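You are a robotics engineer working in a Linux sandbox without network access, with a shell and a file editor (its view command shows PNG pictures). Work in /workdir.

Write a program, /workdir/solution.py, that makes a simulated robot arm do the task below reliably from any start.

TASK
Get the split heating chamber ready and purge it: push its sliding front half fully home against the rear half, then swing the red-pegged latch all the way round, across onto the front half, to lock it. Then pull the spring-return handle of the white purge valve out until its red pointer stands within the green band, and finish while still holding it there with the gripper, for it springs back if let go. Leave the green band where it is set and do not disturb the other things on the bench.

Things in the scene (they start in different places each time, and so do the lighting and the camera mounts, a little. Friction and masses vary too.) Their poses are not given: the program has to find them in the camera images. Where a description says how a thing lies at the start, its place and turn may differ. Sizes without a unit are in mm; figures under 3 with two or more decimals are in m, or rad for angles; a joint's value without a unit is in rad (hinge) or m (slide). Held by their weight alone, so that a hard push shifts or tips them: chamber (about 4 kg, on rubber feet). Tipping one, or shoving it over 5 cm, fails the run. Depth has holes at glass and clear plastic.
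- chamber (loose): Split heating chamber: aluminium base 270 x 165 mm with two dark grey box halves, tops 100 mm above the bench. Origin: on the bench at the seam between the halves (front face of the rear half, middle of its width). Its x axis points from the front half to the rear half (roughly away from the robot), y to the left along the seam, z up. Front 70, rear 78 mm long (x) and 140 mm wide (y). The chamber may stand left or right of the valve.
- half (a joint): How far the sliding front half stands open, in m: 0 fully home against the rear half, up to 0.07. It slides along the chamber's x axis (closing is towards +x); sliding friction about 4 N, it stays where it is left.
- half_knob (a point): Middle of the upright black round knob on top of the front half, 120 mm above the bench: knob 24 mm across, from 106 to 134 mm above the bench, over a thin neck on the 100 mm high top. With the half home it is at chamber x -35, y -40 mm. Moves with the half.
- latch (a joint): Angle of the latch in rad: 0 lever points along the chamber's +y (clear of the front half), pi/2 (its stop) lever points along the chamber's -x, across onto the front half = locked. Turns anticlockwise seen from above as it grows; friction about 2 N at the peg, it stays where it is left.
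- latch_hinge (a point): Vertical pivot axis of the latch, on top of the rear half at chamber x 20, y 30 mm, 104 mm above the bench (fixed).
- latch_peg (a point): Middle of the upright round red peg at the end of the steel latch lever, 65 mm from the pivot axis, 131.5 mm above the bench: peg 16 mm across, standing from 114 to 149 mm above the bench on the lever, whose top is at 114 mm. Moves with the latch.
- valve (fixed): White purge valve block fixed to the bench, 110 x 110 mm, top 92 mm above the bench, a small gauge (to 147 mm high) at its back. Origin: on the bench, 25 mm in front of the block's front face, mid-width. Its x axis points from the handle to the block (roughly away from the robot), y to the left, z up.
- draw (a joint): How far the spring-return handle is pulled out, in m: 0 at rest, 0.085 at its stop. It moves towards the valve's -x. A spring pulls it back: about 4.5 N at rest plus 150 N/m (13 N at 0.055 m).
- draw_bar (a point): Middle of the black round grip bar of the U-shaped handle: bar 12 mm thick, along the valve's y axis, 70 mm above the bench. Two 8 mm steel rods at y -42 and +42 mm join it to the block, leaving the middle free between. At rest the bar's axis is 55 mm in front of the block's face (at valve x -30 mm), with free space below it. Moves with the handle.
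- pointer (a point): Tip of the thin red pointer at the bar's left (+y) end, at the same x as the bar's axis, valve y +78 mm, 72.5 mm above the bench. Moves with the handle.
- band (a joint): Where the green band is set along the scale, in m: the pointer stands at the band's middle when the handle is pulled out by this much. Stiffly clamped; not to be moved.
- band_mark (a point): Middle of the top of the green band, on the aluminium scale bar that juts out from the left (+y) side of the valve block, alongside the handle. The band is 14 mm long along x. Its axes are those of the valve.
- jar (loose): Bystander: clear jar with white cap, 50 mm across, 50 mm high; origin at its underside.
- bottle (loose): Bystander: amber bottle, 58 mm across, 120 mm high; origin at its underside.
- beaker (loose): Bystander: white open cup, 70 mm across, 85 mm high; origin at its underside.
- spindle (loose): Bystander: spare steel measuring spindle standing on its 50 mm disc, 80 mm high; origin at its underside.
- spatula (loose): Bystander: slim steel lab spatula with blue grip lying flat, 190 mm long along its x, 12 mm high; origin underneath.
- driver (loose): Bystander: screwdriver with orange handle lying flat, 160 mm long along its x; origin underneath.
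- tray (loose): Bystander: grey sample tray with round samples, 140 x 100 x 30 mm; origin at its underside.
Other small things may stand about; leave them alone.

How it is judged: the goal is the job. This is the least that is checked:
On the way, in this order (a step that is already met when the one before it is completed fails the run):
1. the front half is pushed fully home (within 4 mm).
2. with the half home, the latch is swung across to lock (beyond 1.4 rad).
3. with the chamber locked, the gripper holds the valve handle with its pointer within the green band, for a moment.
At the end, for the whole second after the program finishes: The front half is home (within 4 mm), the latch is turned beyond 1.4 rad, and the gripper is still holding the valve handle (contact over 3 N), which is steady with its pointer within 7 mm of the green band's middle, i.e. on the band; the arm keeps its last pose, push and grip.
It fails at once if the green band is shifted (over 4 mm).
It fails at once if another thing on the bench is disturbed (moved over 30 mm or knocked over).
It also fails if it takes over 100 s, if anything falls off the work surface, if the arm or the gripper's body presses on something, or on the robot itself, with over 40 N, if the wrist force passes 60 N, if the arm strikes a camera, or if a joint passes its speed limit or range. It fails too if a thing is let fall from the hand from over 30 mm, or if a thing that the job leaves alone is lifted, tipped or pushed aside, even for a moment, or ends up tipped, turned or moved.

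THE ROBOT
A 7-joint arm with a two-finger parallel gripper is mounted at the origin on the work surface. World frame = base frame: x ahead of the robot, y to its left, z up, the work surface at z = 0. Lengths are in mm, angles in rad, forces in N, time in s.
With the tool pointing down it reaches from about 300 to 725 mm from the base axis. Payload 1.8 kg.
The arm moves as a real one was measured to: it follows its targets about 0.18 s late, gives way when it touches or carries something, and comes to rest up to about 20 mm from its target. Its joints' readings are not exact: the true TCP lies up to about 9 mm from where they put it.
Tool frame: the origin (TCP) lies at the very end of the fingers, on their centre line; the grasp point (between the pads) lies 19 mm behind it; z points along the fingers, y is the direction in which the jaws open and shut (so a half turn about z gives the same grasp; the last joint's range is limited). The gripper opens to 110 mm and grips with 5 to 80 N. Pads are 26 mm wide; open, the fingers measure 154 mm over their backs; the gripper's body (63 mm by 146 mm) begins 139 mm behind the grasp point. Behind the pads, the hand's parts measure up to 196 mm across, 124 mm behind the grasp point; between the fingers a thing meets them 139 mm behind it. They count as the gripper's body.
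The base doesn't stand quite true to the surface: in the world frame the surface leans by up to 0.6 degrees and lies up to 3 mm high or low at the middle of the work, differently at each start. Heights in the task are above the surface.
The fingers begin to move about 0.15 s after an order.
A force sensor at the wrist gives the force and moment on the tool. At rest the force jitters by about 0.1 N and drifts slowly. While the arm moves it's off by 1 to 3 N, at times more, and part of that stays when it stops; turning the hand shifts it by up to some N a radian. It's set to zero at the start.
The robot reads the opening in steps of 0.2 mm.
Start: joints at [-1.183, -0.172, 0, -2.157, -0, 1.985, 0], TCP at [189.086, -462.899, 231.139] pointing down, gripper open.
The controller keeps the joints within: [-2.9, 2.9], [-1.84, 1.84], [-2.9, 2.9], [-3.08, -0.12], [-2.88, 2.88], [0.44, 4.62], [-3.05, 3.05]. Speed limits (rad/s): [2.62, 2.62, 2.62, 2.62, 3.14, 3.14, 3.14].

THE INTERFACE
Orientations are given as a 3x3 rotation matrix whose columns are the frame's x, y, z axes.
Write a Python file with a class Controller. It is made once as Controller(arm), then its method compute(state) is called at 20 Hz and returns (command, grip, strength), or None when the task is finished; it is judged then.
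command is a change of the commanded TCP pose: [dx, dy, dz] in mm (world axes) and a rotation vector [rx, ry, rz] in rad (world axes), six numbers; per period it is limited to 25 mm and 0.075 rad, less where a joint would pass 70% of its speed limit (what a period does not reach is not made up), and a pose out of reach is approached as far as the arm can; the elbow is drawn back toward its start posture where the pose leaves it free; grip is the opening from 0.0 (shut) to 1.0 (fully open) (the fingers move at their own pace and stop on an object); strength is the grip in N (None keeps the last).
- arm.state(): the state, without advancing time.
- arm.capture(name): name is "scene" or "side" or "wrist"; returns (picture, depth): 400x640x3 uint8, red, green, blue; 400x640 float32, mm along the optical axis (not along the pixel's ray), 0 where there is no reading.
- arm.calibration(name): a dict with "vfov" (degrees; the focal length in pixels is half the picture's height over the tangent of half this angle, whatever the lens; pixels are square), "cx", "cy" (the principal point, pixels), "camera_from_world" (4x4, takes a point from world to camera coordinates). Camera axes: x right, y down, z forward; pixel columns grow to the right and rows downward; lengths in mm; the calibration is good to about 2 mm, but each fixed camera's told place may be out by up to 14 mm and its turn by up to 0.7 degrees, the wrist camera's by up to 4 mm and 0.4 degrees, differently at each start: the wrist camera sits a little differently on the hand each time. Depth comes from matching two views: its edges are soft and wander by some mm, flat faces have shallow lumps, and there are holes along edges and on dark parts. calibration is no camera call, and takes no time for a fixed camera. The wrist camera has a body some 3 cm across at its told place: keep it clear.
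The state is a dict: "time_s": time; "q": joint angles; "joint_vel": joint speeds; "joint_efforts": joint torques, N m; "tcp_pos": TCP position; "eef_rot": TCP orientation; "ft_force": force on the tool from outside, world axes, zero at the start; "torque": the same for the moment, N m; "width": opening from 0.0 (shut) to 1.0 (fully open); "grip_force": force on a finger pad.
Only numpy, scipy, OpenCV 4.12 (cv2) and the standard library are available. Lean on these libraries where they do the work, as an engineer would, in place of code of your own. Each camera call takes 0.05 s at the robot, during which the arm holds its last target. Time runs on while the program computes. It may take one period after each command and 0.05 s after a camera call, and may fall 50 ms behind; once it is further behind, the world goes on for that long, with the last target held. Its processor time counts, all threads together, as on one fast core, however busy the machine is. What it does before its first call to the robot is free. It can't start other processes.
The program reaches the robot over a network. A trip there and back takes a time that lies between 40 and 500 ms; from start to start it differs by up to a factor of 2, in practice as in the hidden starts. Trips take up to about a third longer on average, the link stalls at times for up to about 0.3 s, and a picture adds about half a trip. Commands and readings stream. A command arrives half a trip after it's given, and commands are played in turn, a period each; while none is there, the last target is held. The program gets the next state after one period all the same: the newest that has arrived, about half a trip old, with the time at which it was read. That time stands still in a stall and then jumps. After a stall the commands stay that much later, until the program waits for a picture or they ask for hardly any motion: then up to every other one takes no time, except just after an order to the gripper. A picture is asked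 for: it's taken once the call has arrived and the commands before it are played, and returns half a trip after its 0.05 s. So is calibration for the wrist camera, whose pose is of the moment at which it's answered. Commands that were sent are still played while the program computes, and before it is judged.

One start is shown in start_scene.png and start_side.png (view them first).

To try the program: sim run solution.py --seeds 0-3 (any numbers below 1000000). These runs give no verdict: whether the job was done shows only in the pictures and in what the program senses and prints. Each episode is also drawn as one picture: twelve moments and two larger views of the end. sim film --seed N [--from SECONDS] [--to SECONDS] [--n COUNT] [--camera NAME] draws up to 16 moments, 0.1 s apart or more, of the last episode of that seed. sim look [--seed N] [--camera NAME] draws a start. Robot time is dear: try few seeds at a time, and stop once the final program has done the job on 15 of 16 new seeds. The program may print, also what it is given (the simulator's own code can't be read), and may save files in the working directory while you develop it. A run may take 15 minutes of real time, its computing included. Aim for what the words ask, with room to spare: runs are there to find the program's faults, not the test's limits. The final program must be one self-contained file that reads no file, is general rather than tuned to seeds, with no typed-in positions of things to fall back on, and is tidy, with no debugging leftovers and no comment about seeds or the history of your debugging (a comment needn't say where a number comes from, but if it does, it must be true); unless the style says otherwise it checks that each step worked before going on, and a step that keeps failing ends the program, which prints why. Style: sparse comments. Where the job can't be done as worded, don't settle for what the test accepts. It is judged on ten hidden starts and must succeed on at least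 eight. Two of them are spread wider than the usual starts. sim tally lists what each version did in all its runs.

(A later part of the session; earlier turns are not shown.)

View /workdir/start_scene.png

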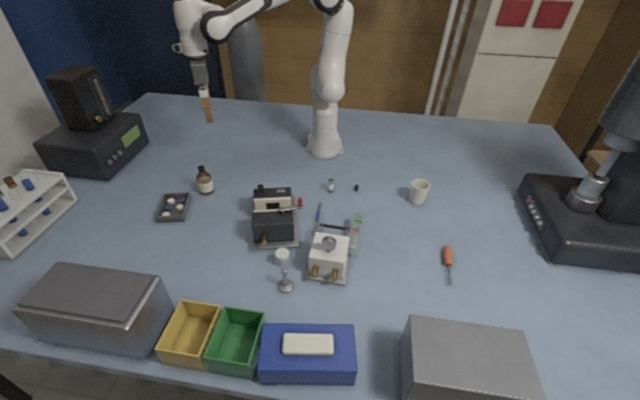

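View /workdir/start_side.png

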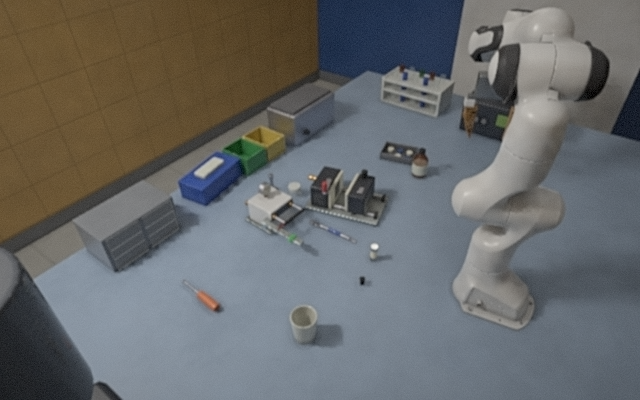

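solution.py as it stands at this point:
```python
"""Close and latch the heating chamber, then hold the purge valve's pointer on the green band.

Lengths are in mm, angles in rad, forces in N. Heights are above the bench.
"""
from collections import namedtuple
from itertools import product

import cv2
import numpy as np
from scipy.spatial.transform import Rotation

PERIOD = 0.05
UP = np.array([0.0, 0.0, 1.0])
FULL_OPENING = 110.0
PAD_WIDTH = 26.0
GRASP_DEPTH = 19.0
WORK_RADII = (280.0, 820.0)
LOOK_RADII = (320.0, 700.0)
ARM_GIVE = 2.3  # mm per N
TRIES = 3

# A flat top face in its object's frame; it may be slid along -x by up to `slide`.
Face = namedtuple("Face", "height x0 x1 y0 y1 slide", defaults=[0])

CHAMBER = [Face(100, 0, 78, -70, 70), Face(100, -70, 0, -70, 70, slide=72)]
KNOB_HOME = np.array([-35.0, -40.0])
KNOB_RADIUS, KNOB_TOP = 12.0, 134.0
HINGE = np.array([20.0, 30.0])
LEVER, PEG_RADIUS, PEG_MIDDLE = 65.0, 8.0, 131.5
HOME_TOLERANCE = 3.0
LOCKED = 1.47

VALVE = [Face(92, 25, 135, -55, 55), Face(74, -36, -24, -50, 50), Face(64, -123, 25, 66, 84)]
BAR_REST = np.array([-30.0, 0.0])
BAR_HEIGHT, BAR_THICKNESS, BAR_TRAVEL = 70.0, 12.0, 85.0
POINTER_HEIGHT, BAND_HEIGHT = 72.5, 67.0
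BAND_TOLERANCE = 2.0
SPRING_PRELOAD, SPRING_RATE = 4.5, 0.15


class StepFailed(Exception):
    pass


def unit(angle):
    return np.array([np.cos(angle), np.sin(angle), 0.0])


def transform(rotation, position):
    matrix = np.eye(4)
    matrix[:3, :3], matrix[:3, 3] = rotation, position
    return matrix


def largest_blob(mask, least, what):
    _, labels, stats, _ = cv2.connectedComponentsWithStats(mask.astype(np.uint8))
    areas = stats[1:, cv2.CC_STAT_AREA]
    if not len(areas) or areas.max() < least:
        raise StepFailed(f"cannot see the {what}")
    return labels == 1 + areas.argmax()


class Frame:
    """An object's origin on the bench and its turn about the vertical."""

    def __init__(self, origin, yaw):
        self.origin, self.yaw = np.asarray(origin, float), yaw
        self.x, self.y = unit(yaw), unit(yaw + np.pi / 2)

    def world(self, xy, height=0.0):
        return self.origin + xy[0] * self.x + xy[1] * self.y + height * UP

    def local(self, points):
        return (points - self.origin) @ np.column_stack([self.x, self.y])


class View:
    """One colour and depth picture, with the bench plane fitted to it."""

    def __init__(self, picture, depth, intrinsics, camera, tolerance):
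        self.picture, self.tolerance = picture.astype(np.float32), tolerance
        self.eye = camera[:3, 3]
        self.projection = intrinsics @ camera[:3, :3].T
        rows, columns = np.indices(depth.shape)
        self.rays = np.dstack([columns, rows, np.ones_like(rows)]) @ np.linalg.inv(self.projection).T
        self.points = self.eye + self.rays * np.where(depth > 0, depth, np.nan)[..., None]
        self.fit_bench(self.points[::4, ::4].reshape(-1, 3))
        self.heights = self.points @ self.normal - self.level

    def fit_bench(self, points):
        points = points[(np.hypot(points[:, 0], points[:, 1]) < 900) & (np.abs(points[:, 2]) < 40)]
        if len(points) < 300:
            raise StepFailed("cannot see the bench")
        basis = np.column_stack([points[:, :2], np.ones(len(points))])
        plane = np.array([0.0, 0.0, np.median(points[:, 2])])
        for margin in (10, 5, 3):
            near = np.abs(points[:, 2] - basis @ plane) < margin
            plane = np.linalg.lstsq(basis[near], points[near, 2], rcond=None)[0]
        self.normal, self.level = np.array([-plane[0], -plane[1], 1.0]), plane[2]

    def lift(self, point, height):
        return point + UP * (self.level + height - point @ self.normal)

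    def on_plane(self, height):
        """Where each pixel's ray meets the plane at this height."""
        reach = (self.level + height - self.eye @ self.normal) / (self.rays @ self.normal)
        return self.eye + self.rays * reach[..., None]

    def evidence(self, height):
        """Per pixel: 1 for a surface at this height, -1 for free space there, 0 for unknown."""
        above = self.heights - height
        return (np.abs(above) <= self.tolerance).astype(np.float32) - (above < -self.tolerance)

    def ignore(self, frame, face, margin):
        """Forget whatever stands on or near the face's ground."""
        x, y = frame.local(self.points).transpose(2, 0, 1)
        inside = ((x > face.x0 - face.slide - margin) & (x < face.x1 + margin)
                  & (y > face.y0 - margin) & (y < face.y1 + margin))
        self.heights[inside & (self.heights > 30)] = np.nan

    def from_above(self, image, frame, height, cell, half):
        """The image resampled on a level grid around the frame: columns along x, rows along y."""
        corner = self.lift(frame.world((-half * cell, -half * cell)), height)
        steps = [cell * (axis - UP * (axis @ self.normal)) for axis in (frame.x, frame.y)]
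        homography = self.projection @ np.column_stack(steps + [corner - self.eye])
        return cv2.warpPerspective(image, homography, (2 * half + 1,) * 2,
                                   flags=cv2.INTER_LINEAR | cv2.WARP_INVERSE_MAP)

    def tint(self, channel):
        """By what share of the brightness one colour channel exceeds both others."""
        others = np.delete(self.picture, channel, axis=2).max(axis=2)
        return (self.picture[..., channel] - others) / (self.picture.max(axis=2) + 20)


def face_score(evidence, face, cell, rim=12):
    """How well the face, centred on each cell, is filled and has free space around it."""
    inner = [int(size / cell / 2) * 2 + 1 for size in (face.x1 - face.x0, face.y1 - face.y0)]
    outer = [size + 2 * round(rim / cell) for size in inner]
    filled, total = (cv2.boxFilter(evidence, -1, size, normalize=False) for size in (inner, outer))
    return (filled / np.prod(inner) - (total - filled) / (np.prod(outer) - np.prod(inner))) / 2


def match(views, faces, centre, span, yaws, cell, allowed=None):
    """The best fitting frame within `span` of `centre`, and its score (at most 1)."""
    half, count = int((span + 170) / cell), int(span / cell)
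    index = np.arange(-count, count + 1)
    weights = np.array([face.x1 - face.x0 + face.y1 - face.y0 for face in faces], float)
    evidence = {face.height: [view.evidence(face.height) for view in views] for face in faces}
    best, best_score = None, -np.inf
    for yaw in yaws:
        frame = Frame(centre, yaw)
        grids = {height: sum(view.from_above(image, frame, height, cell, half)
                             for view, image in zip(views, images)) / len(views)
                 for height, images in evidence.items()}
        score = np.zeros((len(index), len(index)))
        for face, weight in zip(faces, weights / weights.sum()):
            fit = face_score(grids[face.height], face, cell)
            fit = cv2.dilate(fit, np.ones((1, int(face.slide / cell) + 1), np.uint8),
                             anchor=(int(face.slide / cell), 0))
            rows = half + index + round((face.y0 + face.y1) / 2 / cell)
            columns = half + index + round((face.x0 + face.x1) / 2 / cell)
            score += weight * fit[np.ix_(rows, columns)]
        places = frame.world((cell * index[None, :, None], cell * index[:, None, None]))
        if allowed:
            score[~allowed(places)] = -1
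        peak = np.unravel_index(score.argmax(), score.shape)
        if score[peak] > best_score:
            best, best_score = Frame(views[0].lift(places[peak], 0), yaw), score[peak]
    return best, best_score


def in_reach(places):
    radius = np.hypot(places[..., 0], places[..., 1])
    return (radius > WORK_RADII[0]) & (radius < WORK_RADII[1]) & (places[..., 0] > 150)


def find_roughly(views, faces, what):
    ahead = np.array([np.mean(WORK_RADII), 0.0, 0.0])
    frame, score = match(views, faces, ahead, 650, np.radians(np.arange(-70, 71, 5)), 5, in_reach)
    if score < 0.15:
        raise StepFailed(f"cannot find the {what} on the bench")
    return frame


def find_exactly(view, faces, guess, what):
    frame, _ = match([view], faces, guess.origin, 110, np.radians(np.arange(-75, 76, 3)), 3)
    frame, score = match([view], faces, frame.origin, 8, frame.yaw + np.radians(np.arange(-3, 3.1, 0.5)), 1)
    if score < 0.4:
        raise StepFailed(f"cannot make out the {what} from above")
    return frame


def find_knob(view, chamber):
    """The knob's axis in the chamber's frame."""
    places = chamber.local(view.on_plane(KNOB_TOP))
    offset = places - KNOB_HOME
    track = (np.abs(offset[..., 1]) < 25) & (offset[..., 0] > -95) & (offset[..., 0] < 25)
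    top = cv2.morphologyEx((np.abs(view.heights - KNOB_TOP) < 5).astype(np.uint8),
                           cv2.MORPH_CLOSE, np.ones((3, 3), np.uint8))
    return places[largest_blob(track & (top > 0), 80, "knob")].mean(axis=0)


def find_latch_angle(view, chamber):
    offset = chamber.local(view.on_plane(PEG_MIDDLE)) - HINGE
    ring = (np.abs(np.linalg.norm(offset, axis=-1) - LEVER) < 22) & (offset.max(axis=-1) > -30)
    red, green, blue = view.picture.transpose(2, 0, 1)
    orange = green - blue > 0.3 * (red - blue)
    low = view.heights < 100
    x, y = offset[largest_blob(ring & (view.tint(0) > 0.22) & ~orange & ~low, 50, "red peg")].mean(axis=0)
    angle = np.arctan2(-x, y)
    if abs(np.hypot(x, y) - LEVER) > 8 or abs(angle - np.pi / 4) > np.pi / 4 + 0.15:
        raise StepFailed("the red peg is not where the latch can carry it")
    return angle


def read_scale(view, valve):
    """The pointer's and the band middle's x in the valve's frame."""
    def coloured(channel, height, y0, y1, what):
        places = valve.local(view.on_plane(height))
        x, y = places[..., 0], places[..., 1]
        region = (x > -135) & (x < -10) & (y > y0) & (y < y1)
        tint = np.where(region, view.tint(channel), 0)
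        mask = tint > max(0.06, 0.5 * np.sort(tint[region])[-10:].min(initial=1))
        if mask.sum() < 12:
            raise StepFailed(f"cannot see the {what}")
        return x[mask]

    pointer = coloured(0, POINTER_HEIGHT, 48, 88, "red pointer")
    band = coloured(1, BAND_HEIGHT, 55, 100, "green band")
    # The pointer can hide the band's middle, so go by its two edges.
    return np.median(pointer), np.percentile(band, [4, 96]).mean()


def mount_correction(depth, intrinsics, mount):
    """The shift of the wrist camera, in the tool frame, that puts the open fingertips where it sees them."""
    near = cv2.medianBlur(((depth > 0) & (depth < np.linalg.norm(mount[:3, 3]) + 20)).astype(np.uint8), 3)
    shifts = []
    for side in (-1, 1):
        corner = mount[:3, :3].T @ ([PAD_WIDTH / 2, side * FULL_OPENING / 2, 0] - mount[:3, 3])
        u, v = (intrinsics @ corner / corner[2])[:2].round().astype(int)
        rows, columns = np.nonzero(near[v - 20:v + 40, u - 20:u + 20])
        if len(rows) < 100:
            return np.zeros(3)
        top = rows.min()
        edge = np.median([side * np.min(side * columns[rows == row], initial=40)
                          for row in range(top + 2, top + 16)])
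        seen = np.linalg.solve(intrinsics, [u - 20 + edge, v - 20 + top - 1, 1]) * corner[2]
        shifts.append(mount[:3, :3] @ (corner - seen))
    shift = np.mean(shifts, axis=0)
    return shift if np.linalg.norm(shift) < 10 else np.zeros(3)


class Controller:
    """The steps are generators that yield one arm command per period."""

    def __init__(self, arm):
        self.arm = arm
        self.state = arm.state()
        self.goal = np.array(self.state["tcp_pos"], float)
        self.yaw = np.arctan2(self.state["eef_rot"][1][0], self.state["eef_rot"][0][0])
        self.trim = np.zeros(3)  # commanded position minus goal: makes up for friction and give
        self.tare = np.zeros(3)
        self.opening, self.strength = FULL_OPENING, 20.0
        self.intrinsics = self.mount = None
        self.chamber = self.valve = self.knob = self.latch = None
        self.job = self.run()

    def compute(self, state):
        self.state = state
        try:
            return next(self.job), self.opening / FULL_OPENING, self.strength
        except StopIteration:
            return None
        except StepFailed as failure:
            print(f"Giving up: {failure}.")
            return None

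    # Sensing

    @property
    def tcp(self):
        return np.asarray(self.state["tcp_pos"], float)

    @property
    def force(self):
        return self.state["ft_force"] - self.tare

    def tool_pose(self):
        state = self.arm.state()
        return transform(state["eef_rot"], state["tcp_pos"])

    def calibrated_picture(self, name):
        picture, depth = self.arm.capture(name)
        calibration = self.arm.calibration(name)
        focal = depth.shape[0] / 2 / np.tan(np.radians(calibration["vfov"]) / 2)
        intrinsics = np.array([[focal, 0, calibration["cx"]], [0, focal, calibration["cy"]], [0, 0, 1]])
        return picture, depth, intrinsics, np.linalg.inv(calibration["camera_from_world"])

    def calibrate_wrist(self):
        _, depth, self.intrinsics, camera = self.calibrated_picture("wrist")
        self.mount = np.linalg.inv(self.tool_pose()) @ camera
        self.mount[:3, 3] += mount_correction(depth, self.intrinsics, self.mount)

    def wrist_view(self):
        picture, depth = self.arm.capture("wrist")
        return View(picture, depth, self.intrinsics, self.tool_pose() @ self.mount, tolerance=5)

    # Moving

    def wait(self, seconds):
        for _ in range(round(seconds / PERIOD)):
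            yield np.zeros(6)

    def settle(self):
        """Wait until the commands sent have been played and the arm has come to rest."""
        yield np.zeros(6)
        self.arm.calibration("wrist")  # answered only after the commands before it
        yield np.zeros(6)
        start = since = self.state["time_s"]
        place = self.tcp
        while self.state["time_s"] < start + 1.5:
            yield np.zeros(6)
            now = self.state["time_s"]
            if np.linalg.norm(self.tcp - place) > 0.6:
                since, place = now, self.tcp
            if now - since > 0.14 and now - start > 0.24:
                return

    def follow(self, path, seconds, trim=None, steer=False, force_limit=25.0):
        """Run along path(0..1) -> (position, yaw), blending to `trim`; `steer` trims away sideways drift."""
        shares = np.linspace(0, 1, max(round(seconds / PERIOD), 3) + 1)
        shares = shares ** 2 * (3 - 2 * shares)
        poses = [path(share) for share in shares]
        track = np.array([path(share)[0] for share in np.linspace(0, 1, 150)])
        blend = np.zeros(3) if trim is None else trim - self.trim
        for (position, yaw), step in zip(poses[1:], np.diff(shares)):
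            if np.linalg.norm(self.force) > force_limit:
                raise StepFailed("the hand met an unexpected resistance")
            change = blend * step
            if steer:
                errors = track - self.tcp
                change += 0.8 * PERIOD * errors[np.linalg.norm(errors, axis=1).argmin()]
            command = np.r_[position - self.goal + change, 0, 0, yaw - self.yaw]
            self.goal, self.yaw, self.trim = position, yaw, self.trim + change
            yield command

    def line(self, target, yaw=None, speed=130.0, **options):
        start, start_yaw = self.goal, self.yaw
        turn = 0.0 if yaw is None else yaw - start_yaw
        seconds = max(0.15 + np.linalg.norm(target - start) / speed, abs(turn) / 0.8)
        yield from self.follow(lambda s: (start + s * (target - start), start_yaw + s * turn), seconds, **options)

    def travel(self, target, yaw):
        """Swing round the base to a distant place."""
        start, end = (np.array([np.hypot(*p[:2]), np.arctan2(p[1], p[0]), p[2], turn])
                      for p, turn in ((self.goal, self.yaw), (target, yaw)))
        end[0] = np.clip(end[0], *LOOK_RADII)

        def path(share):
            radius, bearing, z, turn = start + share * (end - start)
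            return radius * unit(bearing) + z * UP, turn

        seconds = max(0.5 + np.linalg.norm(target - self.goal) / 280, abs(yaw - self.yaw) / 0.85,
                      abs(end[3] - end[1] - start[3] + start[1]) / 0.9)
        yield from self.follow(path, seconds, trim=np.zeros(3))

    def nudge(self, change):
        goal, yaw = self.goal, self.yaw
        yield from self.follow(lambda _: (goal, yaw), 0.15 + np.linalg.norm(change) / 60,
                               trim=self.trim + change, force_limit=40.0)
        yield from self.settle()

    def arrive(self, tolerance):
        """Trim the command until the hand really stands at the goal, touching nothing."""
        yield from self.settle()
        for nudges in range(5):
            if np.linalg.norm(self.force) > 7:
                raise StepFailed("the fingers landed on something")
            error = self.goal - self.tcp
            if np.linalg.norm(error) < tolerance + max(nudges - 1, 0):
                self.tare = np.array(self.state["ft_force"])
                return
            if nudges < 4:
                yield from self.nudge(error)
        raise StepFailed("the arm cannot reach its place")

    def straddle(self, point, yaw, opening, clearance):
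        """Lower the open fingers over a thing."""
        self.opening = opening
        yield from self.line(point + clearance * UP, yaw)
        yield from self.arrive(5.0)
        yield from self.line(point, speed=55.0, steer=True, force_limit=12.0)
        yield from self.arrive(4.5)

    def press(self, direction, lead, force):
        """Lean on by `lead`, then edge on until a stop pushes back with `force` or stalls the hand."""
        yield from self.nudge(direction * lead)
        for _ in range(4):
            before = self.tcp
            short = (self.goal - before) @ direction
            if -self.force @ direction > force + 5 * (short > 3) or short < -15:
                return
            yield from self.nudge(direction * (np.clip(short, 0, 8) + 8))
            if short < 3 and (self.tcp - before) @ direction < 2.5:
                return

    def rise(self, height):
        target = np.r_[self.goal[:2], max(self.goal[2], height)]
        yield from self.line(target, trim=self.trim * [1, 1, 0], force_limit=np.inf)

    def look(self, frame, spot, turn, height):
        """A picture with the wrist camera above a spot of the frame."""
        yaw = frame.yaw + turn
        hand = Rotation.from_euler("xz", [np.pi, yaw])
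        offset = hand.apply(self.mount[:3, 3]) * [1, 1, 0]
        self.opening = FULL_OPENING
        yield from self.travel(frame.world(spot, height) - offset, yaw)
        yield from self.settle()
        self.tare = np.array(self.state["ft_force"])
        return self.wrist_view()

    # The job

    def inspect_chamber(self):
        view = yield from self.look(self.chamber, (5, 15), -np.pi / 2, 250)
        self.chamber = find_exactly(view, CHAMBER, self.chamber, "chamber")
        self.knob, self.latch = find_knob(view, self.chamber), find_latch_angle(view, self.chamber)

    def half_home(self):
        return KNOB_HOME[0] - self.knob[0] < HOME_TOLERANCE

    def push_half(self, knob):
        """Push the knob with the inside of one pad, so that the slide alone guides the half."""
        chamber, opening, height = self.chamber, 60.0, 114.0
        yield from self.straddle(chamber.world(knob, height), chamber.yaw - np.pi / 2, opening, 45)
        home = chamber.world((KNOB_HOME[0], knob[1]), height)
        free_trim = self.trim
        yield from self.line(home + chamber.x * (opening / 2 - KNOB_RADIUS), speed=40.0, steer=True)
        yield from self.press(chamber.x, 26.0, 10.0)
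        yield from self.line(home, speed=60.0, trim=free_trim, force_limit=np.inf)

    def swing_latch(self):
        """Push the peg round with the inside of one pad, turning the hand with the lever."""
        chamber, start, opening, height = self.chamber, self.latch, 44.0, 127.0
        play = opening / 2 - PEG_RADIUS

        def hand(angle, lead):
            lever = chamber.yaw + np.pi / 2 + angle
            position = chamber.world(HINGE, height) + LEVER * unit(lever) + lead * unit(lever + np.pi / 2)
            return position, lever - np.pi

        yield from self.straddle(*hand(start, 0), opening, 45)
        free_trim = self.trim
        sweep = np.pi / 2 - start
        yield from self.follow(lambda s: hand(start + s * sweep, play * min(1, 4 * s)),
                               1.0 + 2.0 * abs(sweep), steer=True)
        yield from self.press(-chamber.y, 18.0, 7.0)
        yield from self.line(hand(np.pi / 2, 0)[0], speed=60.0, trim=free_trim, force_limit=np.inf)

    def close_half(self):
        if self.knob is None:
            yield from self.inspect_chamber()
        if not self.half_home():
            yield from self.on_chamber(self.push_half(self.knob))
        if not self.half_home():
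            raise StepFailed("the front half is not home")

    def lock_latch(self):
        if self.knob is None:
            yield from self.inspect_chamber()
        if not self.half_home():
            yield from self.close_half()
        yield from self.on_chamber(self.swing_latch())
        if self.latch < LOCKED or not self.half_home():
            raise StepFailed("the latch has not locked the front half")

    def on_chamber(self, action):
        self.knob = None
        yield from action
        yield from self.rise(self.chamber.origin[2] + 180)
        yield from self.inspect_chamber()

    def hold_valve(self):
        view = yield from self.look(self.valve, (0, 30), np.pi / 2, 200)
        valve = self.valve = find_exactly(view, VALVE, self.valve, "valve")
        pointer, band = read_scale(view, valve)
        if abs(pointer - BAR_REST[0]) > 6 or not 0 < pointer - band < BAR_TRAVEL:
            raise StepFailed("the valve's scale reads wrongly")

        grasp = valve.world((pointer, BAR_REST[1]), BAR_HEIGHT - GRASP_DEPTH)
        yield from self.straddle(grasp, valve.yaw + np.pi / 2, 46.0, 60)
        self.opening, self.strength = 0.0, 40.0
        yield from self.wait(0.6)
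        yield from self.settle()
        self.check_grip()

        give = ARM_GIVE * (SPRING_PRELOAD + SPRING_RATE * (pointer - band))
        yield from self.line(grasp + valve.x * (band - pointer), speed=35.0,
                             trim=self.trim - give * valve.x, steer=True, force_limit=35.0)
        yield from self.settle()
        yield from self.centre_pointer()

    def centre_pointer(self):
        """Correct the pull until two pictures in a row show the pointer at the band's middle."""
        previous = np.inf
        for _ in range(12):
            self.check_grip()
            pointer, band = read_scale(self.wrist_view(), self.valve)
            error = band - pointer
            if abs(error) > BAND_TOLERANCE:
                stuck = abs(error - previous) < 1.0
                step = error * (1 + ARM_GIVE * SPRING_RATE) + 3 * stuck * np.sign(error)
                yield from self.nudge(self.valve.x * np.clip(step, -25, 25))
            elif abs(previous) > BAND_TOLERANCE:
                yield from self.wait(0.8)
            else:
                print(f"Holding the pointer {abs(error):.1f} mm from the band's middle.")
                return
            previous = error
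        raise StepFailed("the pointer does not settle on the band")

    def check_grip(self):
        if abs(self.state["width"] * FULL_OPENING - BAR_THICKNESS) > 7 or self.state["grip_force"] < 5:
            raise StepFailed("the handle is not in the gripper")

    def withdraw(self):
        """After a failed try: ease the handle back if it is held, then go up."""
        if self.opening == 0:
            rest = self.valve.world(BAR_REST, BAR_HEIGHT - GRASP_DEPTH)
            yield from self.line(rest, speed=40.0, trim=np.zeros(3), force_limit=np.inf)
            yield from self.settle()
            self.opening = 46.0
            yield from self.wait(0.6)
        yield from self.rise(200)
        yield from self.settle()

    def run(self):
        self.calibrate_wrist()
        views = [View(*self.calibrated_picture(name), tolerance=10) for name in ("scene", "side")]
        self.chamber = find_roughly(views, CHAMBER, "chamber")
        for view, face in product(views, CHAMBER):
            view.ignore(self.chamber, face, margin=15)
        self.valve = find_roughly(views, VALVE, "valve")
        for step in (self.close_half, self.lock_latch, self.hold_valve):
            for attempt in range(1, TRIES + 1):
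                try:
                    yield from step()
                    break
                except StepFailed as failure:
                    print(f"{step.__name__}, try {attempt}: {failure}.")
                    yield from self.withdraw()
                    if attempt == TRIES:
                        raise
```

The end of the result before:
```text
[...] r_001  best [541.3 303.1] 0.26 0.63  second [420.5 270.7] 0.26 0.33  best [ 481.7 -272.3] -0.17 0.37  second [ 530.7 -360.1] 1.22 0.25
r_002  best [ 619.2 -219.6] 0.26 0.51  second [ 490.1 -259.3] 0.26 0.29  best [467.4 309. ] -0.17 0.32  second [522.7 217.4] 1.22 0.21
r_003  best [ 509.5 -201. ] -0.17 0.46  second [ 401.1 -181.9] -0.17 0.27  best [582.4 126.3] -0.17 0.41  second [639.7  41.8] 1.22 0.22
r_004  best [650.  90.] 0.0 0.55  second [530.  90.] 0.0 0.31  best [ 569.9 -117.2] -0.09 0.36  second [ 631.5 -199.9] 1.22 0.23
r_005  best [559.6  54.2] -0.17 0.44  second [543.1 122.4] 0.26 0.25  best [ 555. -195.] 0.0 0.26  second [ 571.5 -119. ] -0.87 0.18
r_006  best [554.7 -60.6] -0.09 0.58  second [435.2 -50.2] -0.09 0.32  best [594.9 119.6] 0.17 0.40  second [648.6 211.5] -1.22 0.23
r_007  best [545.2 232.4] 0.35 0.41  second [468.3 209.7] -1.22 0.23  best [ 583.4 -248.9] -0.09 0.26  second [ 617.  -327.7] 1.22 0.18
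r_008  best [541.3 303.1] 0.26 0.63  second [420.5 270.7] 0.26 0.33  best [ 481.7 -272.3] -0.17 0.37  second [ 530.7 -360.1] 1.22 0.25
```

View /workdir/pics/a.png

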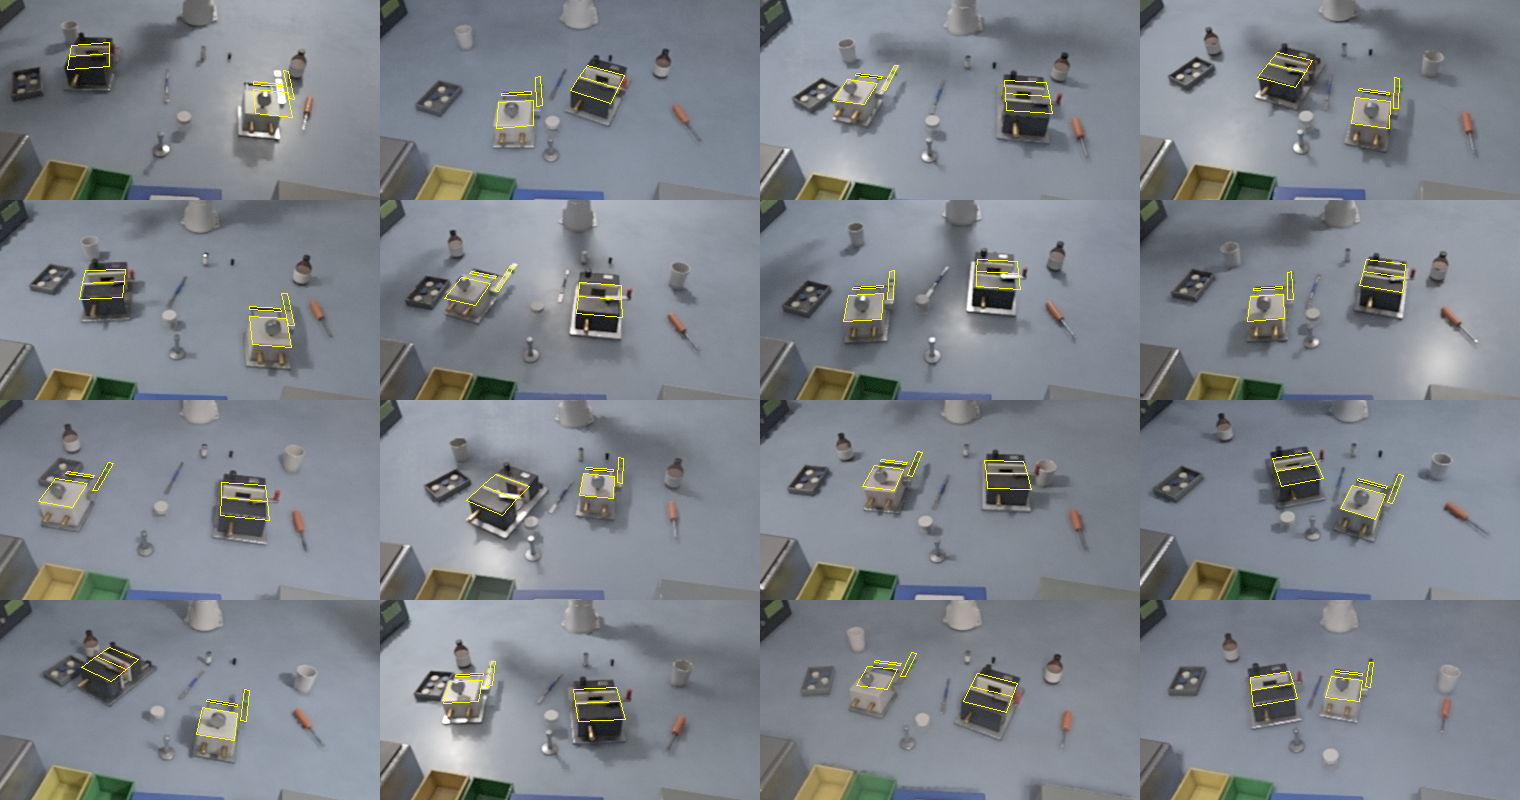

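```bash
cd /workdir; python3 - <<'E'
s=open('solution.py').read()
def rep(a,b):
    global s
    assert s.count(a)==1,a
    s=s.replace(a,b)
a=s.index("    def tint(");b=s.index("def face_score")
s=s[:a]+'''    def tint(self, channel, lowest):
        """How far one colour channel exceeds both others, leaving out low and orange things."""
        red, green, blue = self.picture.transpose(2, 0, 1)
        orange = (red > green) & (green - blue > 0.33 * (red - blue))
        others = np.delete(self.picture, channel, axis=2).max(axis=2)
        share = (self.picture[..., channel] - others) / (self.picture.max(axis=2) + 20)
        return np.where(orange | (self.heights < lowest), 0, share)


'''+s[b:]
rep("""    red, green, blue = view.picture.transpose(2, 0, 1)
    orange = green - blue > 0.3 * (red - blue)
    low = view.heights < 100
""","")
rep("(view.tint(0) > 0.22) & ~orange & ~low","(view.tint(RED, lowest=100) > 0.22)")
rep("view.tint(channel), 0)","view.tint(channel, lowest=40), 0)")
rep("coloured(0,","coloured(RED,");rep("coloured(1,","coloured(GREEN,")
rep("FULL_OPENING = 110.0","RED, GREEN = 0, 1\nFULL_OPENING = 110.0")
rep("score < 0.15","score < 0.12")
rep("""            raise StepFailed("the latch has not locked the front half")
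""","""            raise StepFailed("the latch has not locked the front half")
        print(f"Chamber locked: latch at {self.latch:.2f} rad, knob {abs(KNOB_HOME[0] - self.knob[0]):.1f} mm from home.")
""")
rep("""        print(f"Chamber locked: latch at {self.latch:.2f} rad, knob {abs(KNOB_HOME[0] - self.knob[0]):.1f} mm from home.")
""","""        gap = abs(KNOB_HOME[0] - self.knob[0])
        print(f"Chamber locked: latch at {self.latch:.2f} rad, knob {gap:.1f} mm from home.")
""")
rep("""    def on_chamber(self, action):
""","""    def on_chamber(self, action):
        \"\"\"Carry out the action, then look again at what came of it.\"\"\"
""")
open('solution.py','w').write(s)
E
cat > dev/off3.py <<'E'
import pickle,sys,glob,numpy as np
sys.path.insert(0,'.');from solution import *
for f in sorted(glob.glob('data/r_*')):
    log,caps=pickle.load(open(f,'rb'));o=f[5:10]
    for c in caps[3:]:
        v=View(c['im'],c['d'],c['K'],c['cam'],5)
        if c['st']['tcp_pos'][2]>225: o+=' L%.2f'%find_latch_angle(v,find_exactly(v,CHAMBER,Frame(*c['chamber']),'c'))
        else:
            fr=Frame(*c['valve'])
            if c['st']['tcp_pos'][2]>150: fr=find_exactly(v,VALVE,fr,'v')
            o+=' (%.1f %.1f)'%read_scale(v,fr)
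    print(o)
E
python3 dev/off3.py; cat solution.py
```

```text
r_000 L0.24 L0.26 L1.57 (-28.7 -75.3) (-45.2 -78.3) (-56.5 -78.6) (-67.3 -78.5) (-75.1 -80.3) (-78.8 -79.4) (-78.7 -79.4)
r_001 L0.17 L0.23 L0.62 L1.58
r_002 L0.23 L0.24 L1.57 (-29.3 -65.7) (-61.4 -70.8) (-70.9 -70.7) (-70.8 -70.7)
r_003 L0.12 L0.14 L1.59 (-30.1 -76.4) (-70.8 -80.0) (-80.4 -80.0) (-80.3 -80.0)
r_004 L0.30 L0.31 L1.57 (-29.0 -73.8) (-66.1 -75.6) (-75.5 -76.0) (-75.5 -76.0)
r_005 L0.02 L0.02 L1.57 (-30.1 -88.4) (-82.6 -91.0) (-91.6 -90.3) (-91.5 -90.3)
r_006 L0.09 L0.12 L1.59 (-30.6 -67.9) (-62.7 -71.4) (-71.3 -70.8) (-71.3 -70.8)
r_007 L0.09 L0.10 L1.57 (-28.5 -65.2) (-59.7 -68.6) (-68.6 -68.4) (-68.6 -68.4)
r_008 L0.17 L0.23 L1.58 (-29.9 -63.0) (-58.9 -66.2) (-66.4 -65.3) (-66.4 -65.3)
"""Close and latch the heating chamber, then hold the purge valve's pointer on the green band.

Lengths are in mm, angles in rad, forces in N. Heights are above the bench.
"""
from collections import namedtuple
from itertools import product

import cv2
import numpy as np
from scipy.spatial.transform import Rotation

PERIOD = 0.05
UP = np.array([0.0, 0.0, 1.0])
RED, GREEN = 0, 1
FULL_OPENING = 110.0
PAD_WIDTH = 26.0
GRASP_DEPTH = 19.0
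WORK_RADII = (280.0, 820.0)
LOOK_RADII = (320.0, 700.0)
ARM_GIVE = 2.3  # mm per N
TRIES = 3

# A flat top face in its object's frame; it may be slid along -x by up to `slide`.
Face = namedtuple("Face", "height x0 x1 y0 y1 slide", defaults=[0])

CHAMBER = [Face(100, 0, 78, -70, 70), Face(100, -70, 0, -70, 70, slide=72)]
KNOB_HOME = np.array([-35.0, -40.0])
KNOB_RADIUS, KNOB_TOP = 12.0, 134.0
HINGE = np.array([20.0, 30.0])
LEVER, PEG_RADIUS, PEG_MIDDLE = 65.0, 8.0, 131.5
HOME_TOLERANCE = 3.0
LOCKED = 1.47

VALVE = [Face(92, 25, 135, -55, 55), Face(74, -36, -24, -50, 50), Face(64, -123, 25, 66, 84)]
BAR_REST = np.array([-30.0, 0.0])
BAR_HEIGHT, BAR_THICKNESS, BAR_TRAVEL = 70.0, 12.0, 85.0
POINTER_HEIGHT, BAND_HEIGHT = 72.5, 67.0
BAND_TOLERANCE = 2.0
SPRING_PRELOAD, SPRING_RATE = 4.5, 0.15


class StepFailed(Exception):
    pass


def unit(angle):
    return np.array([np.cos(angle), np.sin(angle), 0.0])


def transform(rotation, position):
    matrix = np.eye(4)
    matrix[:3, :3], matrix[:3, 3] = rotation, position
    return matrix


def largest_blob(mask, least, what):
    _, labels, stats, _ = cv2.connectedComponentsWithStats(mask.astype(np.uint8))
    areas = stats[1:, cv2.CC_STAT_AREA]
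    if not len(areas) or areas.max() < least:
        raise StepFailed(f"cannot see the {what}")
    return labels == 1 + areas.argmax()


class Frame:
    """An object's origin on the bench and its turn about the vertical."""

    def __init__(self, origin, yaw):
        self.origin, self.yaw = np.asarray(origin, float), yaw
        self.x, self.y = unit(yaw), unit(yaw + np.pi / 2)

    def world(self, xy, height=0.0):
        return self.origin + xy[0] * self.x + xy[1] * self.y + height * UP

    def local(self, points):
        return (points - self.origin) @ np.column_stack([self.x, self.y])


class View:
    """One colour and depth picture, with the bench plane fitted to it."""

    def __init__(self, picture, depth, intrinsics, camera, tolerance):
        self.picture, self.tolerance = picture.astype(np.float32), tolerance
        self.eye = camera[:3, 3]
        self.projection = intrinsics @ camera[:3, :3].T
        rows, columns = np.indices(depth.shape)
        self.rays = np.dstack([columns, rows, np.ones_like(rows)]) @ np.linalg.inv(self.projection).T
        self.points = self.eye + self.rays * np.where(depth > 0, depth, np.nan)[..., None]
        self.fit_bench(self.points[::4, ::4].reshape(-1, 3))
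        self.heights = self.points @ self.normal - self.level

    def fit_bench(self, points):
        points = points[(np.hypot(points[:, 0], points[:, 1]) < 900) & (np.abs(points[:, 2]) < 40)]
        if len(points) < 300:
            raise StepFailed("cannot see the bench")
        basis = np.column_stack([points[:, :2], np.ones(len(points))])
        plane = np.array([0.0, 0.0, np.median(points[:, 2])])
        for margin in (10, 5, 3):
            near = np.abs(points[:, 2] - basis @ plane) < margin
            plane = np.linalg.lstsq(basis[near], points[near, 2], rcond=None)[0]
        self.normal, self.level = np.array([-plane[0], -plane[1], 1.0]), plane[2]

    def lift(self, point, height):
        return point + UP * (self.level + height - point @ self.normal)

    def on_plane(self, height):
        """Where each pixel's ray meets the plane at this height."""
        reach = (self.level + height - self.eye @ self.normal) / (self.rays @ self.normal)
        return self.eye + self.rays * reach[..., None]

    def evidence(self, height):
        """Per pixel: 1 for a surface at this height, -1 for free space there, 0 for unknown."""
        above = self.heights - height
        return (np.abs(above) <= self.tolerance).astype(np.float32) - (above < -self.tolerance)

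    def ignore(self, frame, face, margin):
        """Forget whatever stands on or near the face's ground."""
        x, y = frame.local(self.points).transpose(2, 0, 1)
        inside = ((x > face.x0 - face.slide - margin) & (x < face.x1 + margin)
                  & (y > face.y0 - margin) & (y < face.y1 + margin))
        self.heights[inside & (self.heights > 30)] = np.nan

    def from_above(self, image, frame, height, cell, half):
        """The image resampled on a level grid around the frame: columns along x, rows along y."""
        corner = self.lift(frame.world((-half * cell, -half * cell)), height)
        steps = [cell * (axis - UP * (axis @ self.normal)) for axis in (frame.x, frame.y)]
        homography = self.projection @ np.column_stack(steps + [corner - self.eye])
        return cv2.warpPerspective(image, homography, (2 * half + 1,) * 2,
                                   flags=cv2.INTER_LINEAR | cv2.WARP_INVERSE_MAP)

    def tint(self, channel, lowest):
        """How far one colour channel exceeds both others, leaving out low and orange things."""
        red, green, blue = self.picture.transpose(2, 0, 1)
        orange = (red > green) & (green - blue > 0.33 * (red - blue))
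        others = np.delete(self.picture, channel, axis=2).max(axis=2)
        share = (self.picture[..., channel] - others) / (self.picture.max(axis=2) + 20)
        return np.where(orange | (self.heights < lowest), 0, share)


def face_score(evidence, face, cell, rim=12):
    """How well the face, centred on each cell, is filled and has free space around it."""
    inner = [int(size / cell / 2) * 2 + 1 for size in (face.x1 - face.x0, face.y1 - face.y0)]
    outer = [size + 2 * round(rim / cell) for size in inner]
    filled, total = (cv2.boxFilter(evidence, -1, size, normalize=False) for size in (inner, outer))
    return (filled / np.prod(inner) - (total - filled) / (np.prod(outer) - np.prod(inner))) / 2


def match(views, faces, centre, span, yaws, cell, allowed=None):
    """The best fitting frame within `span` of `centre`, and its score (at most 1)."""
    half, count = int((span + 170) / cell), int(span / cell)
    index = np.arange(-count, count + 1)
    weights = np.array([face.x1 - face.x0 + face.y1 - face.y0 for face in faces], float)
    evidence = {face.height: [view.evidence(face.height) for view in views] for face in faces}
    best, best_score = None, -np.inf
    for yaw in yaws:
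        frame = Frame(centre, yaw)
        grids = {height: sum(view.from_above(image, frame, height, cell, half)
                             for view, image in zip(views, images)) / len(views)
                 for height, images in evidence.items()}
        score = np.zeros((len(index), len(index)))
        for face, weight in zip(faces, weights / weights.sum()):
            fit = face_score(grids[face.height], face, cell)
            fit = cv2.dilate(fit, np.ones((1, int(face.slide / cell) + 1), np.uint8),
                             anchor=(int(face.slide / cell), 0))
            rows = half + index + round((face.y0 + face.y1) / 2 / cell)
            columns = half + index + round((face.x0 + face.x1) / 2 / cell)
            score += weight * fit[np.ix_(rows, columns)]
        places = frame.world((cell * index[None, :, None], cell * index[:, None, None]))
        if allowed:
            score[~allowed(places)] = -1
        peak = np.unravel_index(score.argmax(), score.shape)
        if score[peak] > best_score:
            best, best_score = Frame(views[0].lift(places[peak], 0), yaw), score[peak]
    return best, best_score


def in_reach(places):
    radius = np.hypot(places[..., 0], places[..., 1])
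    return (radius > WORK_RADII[0]) & (radius < WORK_RADII[1]) & (places[..., 0] > 150)


def find_roughly(views, faces, what):
    ahead = np.array([np.mean(WORK_RADII), 0.0, 0.0])
    frame, score = match(views, faces, ahead, 650, np.radians(np.arange(-70, 71, 5)), 5, in_reach)
    if score < 0.12:
        raise StepFailed(f"cannot find the {what} on the bench")
    return frame


def find_exactly(view, faces, guess, what):
    frame, _ = match([view], faces, guess.origin, 110, np.radians(np.arange(-75, 76, 3)), 3)
    frame, score = match([view], faces, frame.origin, 8, frame.yaw + np.radians(np.arange(-3, 3.1, 0.5)), 1)
    if score < 0.4:
        raise StepFailed(f"cannot make out the {what} from above")
    return frame


def find_knob(view, chamber):
    """The knob's axis in the chamber's frame."""
    places = chamber.local(view.on_plane(KNOB_TOP))
    offset = places - KNOB_HOME
    track = (np.abs(offset[..., 1]) < 25) & (offset[..., 0] > -95) & (offset[..., 0] < 25)
    top = cv2.morphologyEx((np.abs(view.heights - KNOB_TOP) < 5).astype(np.uint8),
                           cv2.MORPH_CLOSE, np.ones((3, 3), np.uint8))
    return places[largest_blob(track & (top > 0), 80, "knob")].mean(axis=0)


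def find_latch_angle(view, chamber):
    offset = chamber.local(view.on_plane(PEG_MIDDLE)) - HINGE
    ring = (np.abs(np.linalg.norm(offset, axis=-1) - LEVER) < 22) & (offset.max(axis=-1) > -30)
    x, y = offset[largest_blob(ring & (view.tint(RED, lowest=100) > 0.22), 50, "red peg")].mean(axis=0)
    angle = np.arctan2(-x, y)
    if abs(np.hypot(x, y) - LEVER) > 8 or abs(angle - np.pi / 4) > np.pi / 4 + 0.15:
        raise StepFailed("the red peg is not where the latch can carry it")
    return angle


def read_scale(view, valve):
    """The pointer's and the band middle's x in the valve's frame."""
    def coloured(channel, height, y0, y1, what):
        places = valve.local(view.on_plane(height))
        x, y = places[..., 0], places[..., 1]
        region = (x > -135) & (x < -10) & (y > y0) & (y < y1)
        tint = np.where(region, view.tint(channel, lowest=40), 0)
        mask = tint > max(0.06, 0.5 * np.sort(tint[region])[-10:].min(initial=1))
        if mask.sum() < 12:
            raise StepFailed(f"cannot see the {what}")
        return x[mask]

    pointer = coloured(RED, POINTER_HEIGHT, 48, 88, "red pointer")
    band = coloured(GREEN, BAND_HEIGHT, 55, 100, "green band")
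    # The pointer can hide the band's middle, so go by its two edges.
    return np.median(pointer), np.percentile(band, [4, 96]).mean()


def mount_correction(depth, intrinsics, mount):
    """The shift of the wrist camera, in the tool frame, that puts the open fingertips where it sees them."""
    near = cv2.medianBlur(((depth > 0) & (depth < np.linalg.norm(mount[:3, 3]) + 20)).astype(np.uint8), 3)
    shifts = []
    for side in (-1, 1):
        corner = mount[:3, :3].T @ ([PAD_WIDTH / 2, side * FULL_OPENING / 2, 0] - mount[:3, 3])
        u, v = (intrinsics @ corner / corner[2])[:2].round().astype(int)
        rows, columns = np.nonzero(near[v - 20:v + 40, u - 20:u + 20])
        if len(rows) < 100:
            return np.zeros(3)
        top = rows.min()
        edge = np.median([side * np.min(side * columns[rows == row], initial=40)
                          for row in range(top + 2, top + 16)])
        seen = np.linalg.solve(intrinsics, [u - 20 + edge, v - 20 + top - 1, 1]) * corner[2]
        shifts.append(mount[:3, :3] @ (corner - seen))
    shift = np.mean(shifts, axis=0)
    return shift if np.linalg.norm(shift) < 10 else np.zeros(3)


class Controller:
    """The steps are generators that yield one arm command per period."""

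    def __init__(self, arm):
        self.arm = arm
        self.state = arm.state()
        self.goal = np.array(self.state["tcp_pos"], float)
        self.yaw = np.arctan2(self.state["eef_rot"][1][0], self.state["eef_rot"][0][0])
        self.trim = np.zeros(3)  # commanded position minus goal: makes up for friction and give
        self.tare = np.zeros(3)
        self.opening, self.strength = FULL_OPENING, 20.0
        self.intrinsics = self.mount = None
        self.chamber = self.valve = self.knob = self.latch = None
        self.job = self.run()

    def compute(self, state):
        self.state = state
        try:
            return next(self.job), self.opening / FULL_OPENING, self.strength
        except StopIteration:
            return None
        except StepFailed as failure:
            print(f"Giving up: {failure}.")
            return None

    # Sensing

    @property
    def tcp(self):
        return np.asarray(self.state["tcp_pos"], float)

    @property
    def force(self):
        return self.state["ft_force"] - self.tare

    def tool_pose(self):
        state = self.arm.state()
        return transform(state["eef_rot"], state["tcp_pos"])

    def calibrated_picture(self, name):
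        picture, depth = self.arm.capture(name)
        calibration = self.arm.calibration(name)
        focal = depth.shape[0] / 2 / np.tan(np.radians(calibration["vfov"]) / 2)
        intrinsics = np.array([[focal, 0, calibration["cx"]], [0, focal, calibration["cy"]], [0, 0, 1]])
        return picture, depth, intrinsics, np.linalg.inv(calibration["camera_from_world"])

    def calibrate_wrist(self):
        _, depth, self.intrinsics, camera = self.calibrated_picture("wrist")
        self.mount = np.linalg.inv(self.tool_pose()) @ camera
        self.mount[:3, 3] += mount_correction(depth, self.intrinsics, self.mount)

    def wrist_view(self):
        picture, depth = self.arm.capture("wrist")
        return View(picture, depth, self.intrinsics, self.tool_pose() @ self.mount, tolerance=5)

    # Moving

    def wait(self, seconds):
        for _ in range(round(seconds / PERIOD)):
            yield np.zeros(6)

    def settle(self):
        """Wait until the commands sent have been played and the arm has come to rest."""
        yield np.zeros(6)
        self.arm.calibration("wrist")  # answered only after the commands before it
        yield np.zeros(6)
        start = since = self.state["time_s"]
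        place = self.tcp
        while self.state["time_s"] < start + 1.5:
            yield np.zeros(6)
            now = self.state["time_s"]
            if np.linalg.norm(self.tcp - place) > 0.6:
                since, place = now, self.tcp
            if now - since > 0.14 and now - start > 0.24:
                return

    def follow(self, path, seconds, trim=None, steer=False, force_limit=25.0):
        """Run along path(0..1) -> (position, yaw), blending to `trim`; `steer` trims away sideways drift."""
        shares = np.linspace(0, 1, max(round(seconds / PERIOD), 3) + 1)
        shares = shares ** 2 * (3 - 2 * shares)
        poses = [path(share) for share in shares]
        track = np.array([path(share)[0] for share in np.linspace(0, 1, 150)])
        blend = np.zeros(3) if trim is None else trim - self.trim
        for (position, yaw), step in zip(poses[1:], np.diff(shares)):
            if np.linalg.norm(self.force) > force_limit:
                raise StepFailed("the hand met an unexpected resistance")
            change = blend * step
            if steer:
                errors = track - self.tcp
                change += 0.8 * PERIOD * errors[np.linalg.norm(errors, axis=1).argmin()]
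            command = np.r_[position - self.goal + change, 0, 0, yaw - self.yaw]
            self.goal, self.yaw, self.trim = position, yaw, self.trim + change
            yield command

    def line(self, target, yaw=None, speed=130.0, **options):
        start, start_yaw = self.goal, self.yaw
        turn = 0.0 if yaw is None else yaw - start_yaw
        seconds = max(0.15 + np.linalg.norm(target - start) / speed, abs(turn) / 0.8)
        yield from self.follow(lambda s: (start + s * (target - start), start_yaw + s * turn), seconds, **options)

    def travel(self, target, yaw):
        """Swing round the base to a distant place."""
        start, end = (np.array([np.hypot(*p[:2]), np.arctan2(p[1], p[0]), p[2], turn])
                      for p, turn in ((self.goal, self.yaw), (target, yaw)))
        end[0] = np.clip(end[0], *LOOK_RADII)

        def path(share):
            radius, bearing, z, turn = start + share * (end - start)
            return radius * unit(bearing) + z * UP, turn

        seconds = max(0.5 + np.linalg.norm(target - self.goal) / 280, abs(yaw - self.yaw) / 0.85,
                      abs(end[3] - end[1] - start[3] + start[1]) / 0.9)
        yield from self.follow(path, seconds, trim=np.zeros(3))

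    def nudge(self, change):
        goal, yaw = self.goal, self.yaw
        yield from self.follow(lambda _: (goal, yaw), 0.15 + np.linalg.norm(change) / 60,
                               trim=self.trim + change, force_limit=40.0)
        yield from self.settle()

    def arrive(self, tolerance):
        """Trim the command until the hand really stands at the goal, touching nothing."""
        yield from self.settle()
        for nudges in range(5):
            if np.linalg.norm(self.force) > 7:
                raise StepFailed("the fingers landed on something")
            error = self.goal - self.tcp
            if np.linalg.norm(error) < tolerance + max(nudges - 1, 0):
                self.tare = np.array(self.state["ft_force"])
                return
            if nudges < 4:
                yield from self.nudge(error)
        raise StepFailed("the arm cannot reach its place")

    def straddle(self, point, yaw, opening, clearance):
        """Lower the open fingers over a thing."""
        self.opening = opening
        yield from self.line(point + clearance * UP, yaw)
        yield from self.arrive(5.0)
        yield from self.line(point, speed=55.0, steer=True, force_limit=12.0)
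        yield from self.arrive(4.5)

    def press(self, direction, lead, force):
        """Lean on by `lead`, then edge on until a stop pushes back with `force` or stalls the hand."""
        yield from self.nudge(direction * lead)
        for _ in range(4):
            before = self.tcp
            short = (self.goal - before) @ direction
            if -self.force @ direction > force + 5 * (short > 3) or short < -15:
                return
            yield from self.nudge(direction * (np.clip(short, 0, 8) + 8))
            if short < 3 and (self.tcp - before) @ direction < 2.5:
                return

    def rise(self, height):
        target = np.r_[self.goal[:2], max(self.goal[2], height)]
        yield from self.line(target, trim=self.trim * [1, 1, 0], force_limit=np.inf)

    def look(self, frame, spot, turn, height):
        """A picture with the wrist camera above a spot of the frame."""
        yaw = frame.yaw + turn
        hand = Rotation.from_euler("xz", [np.pi, yaw])
        offset = hand.apply(self.mount[:3, 3]) * [1, 1, 0]
        self.opening = FULL_OPENING
        yield from self.travel(frame.world(spot, height) - offset, yaw)
        yield from self.settle()
        self.tare = np.array(self.state["ft_force"])
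        return self.wrist_view()

    # The job

    def inspect_chamber(self):
        view = yield from self.look(self.chamber, (5, 15), -np.pi / 2, 250)
        self.chamber = find_exactly(view, CHAMBER, self.chamber, "chamber")
        self.knob, self.latch = find_knob(view, self.chamber), find_latch_angle(view, self.chamber)

    def half_home(self):
        return KNOB_HOME[0] - self.knob[0] < HOME_TOLERANCE

    def push_half(self, knob):
        """Push the knob with the inside of one pad, so that the slide alone guides the half."""
        chamber, opening, height = self.chamber, 60.0, 114.0
        yield from self.straddle(chamber.world(knob, height), chamber.yaw - np.pi / 2, opening, 45)
        home = chamber.world((KNOB_HOME[0], knob[1]), height)
        free_trim = self.trim
        yield from self.line(home + chamber.x * (opening / 2 - KNOB_RADIUS), speed=40.0, steer=True)
        yield from self.press(chamber.x, 26.0, 10.0)
        yield from self.line(home, speed=60.0, trim=free_trim, force_limit=np.inf)

    def swing_latch(self):
        """Push the peg round with the inside of one pad, turning the hand with the lever."""
        chamber, start, opening, height = self.chamber, self.latch, 44.0, 127.0
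        play = opening / 2 - PEG_RADIUS

        def hand(angle, lead):
            lever = chamber.yaw + np.pi / 2 + angle
            position = chamber.world(HINGE, height) + LEVER * unit(lever) + lead * unit(lever + np.pi / 2)
            return position, lever - np.pi

        yield from self.straddle(*hand(start, 0), opening, 45)
        free_trim = self.trim
        sweep = np.pi / 2 - start
        yield from self.follow(lambda s: hand(start + s * sweep, play * min(1, 4 * s)),
                               1.0 + 2.0 * abs(sweep), steer=True)
        yield from self.press(-chamber.y, 18.0, 7.0)
        yield from self.line(hand(np.pi / 2, 0)[0], speed=60.0, trim=free_trim, force_limit=np.inf)

    def close_half(self):
        if self.knob is None:
            yield from self.inspect_chamber()
        if not self.half_home():
            yield from self.on_chamber(self.push_half(self.knob))
        if not self.half_home():
            raise StepFailed("the front half is not home")

    def lock_latch(self):
        if self.knob is None:
            yield from self.inspect_chamber()
        if not self.half_home():
            yield from self.close_half()
        yield from self.on_chamber(self.swing_latch())
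        if self.latch < LOCKED or not self.half_home():
            raise StepFailed("the latch has not locked the front half")
        gap = abs(KNOB_HOME[0] - self.knob[0])
        print(f"Chamber locked: latch at {self.latch:.2f} rad, knob {gap:.1f} mm from home.")

    def on_chamber(self, action):
        """Carry out the action, then look again at what came of it."""
        self.knob = None
        yield from action
        yield from self.rise(self.chamber.origin[2] + 180)
        yield from self.inspect_chamber()

    def hold_valve(self):
        view = yield from self.look(self.valve, (0, 30), np.pi / 2, 200)
        valve = self.valve = find_exactly(view, VALVE, self.valve, "valve")
        pointer, band = read_scale(view, valve)
        if abs(pointer - BAR_REST[0]) > 6 or not 0 < pointer - band < BAR_TRAVEL:
            raise StepFailed("the valve's scale reads wrongly")

        grasp = valve.world((pointer, BAR_REST[1]), BAR_HEIGHT - GRASP_DEPTH)
        yield from self.straddle(grasp, valve.yaw + np.pi / 2, 46.0, 60)
        self.opening, self.strength = 0.0, 40.0
        yield from self.wait(0.6)
        yield from self.settle()
        self.check_grip()

        give = ARM_GIVE * (SPRING_PRELOAD + SPRING_RATE * (pointer - band))
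        yield from self.line(grasp + valve.x * (band - pointer), speed=35.0,
                             trim=self.trim - give * valve.x, steer=True, force_limit=35.0)
        yield from self.settle()
        yield from self.centre_pointer()

    def centre_pointer(self):
        """Correct the pull until two pictures in a row show the pointer at the band's middle."""
        previous = np.inf
        for _ in range(12):
            self.check_grip()
            pointer, band = read_scale(self.wrist_view(), self.valve)
            error = band - pointer
            if abs(error) > BAND_TOLERANCE:
                stuck = abs(error - previous) < 1.0
                step = error * (1 + ARM_GIVE * SPRING_RATE) + 3 * stuck * np.sign(error)
                yield from self.nudge(self.valve.x * np.clip(step, -25, 25))
            elif abs(previous) > BAND_TOLERANCE:
                yield from self.wait(0.8)
            else:
                print(f"Holding the pointer {abs(error):.1f} mm from the band's middle.")
                return
            previous = error
        raise StepFailed("the pointer does not settle on the band")

    def check_grip(self):
        if abs(self.state["width"] * FULL_OPENING - BAR_THICKNESS) > 7 or self.state["grip_force"] < 5:
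            raise StepFailed("the handle is not in the gripper")

    def withdraw(self):
        """After a failed try: ease the handle back if it is held, then go up."""
        if self.opening == 0:
            rest = self.valve.world(BAR_REST, BAR_HEIGHT - GRASP_DEPTH)
            yield from self.line(rest, speed=40.0, trim=np.zeros(3), force_limit=np.inf)
            yield from self.settle()
            self.opening = 46.0
            yield from self.wait(0.6)
        yield from self.rise(200)
        yield from self.settle()

    def run(self):
        self.calibrate_wrist()
        views = [View(*self.calibrated_picture(name), tolerance=10) for name in ("scene", "side")]
        self.chamber = find_roughly(views, CHAMBER, "chamber")
        for view, face in product(views, CHAMBER):
            view.ignore(self.chamber, face, margin=15)
        self.valve = find_roughly(views, VALVE, "valve")
        for step in (self.close_half, self.lock_latch, self.hold_valve):
            for attempt in range(1, TRIES + 1):
                try:
                    yield from step()
                    break
                except StepFailed as failure:
                    print(f"{step.__name__}, try {attempt}: {failure}.")
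                    yield from self.withdraw()
                    if attempt == TRIES:
                        raise
```

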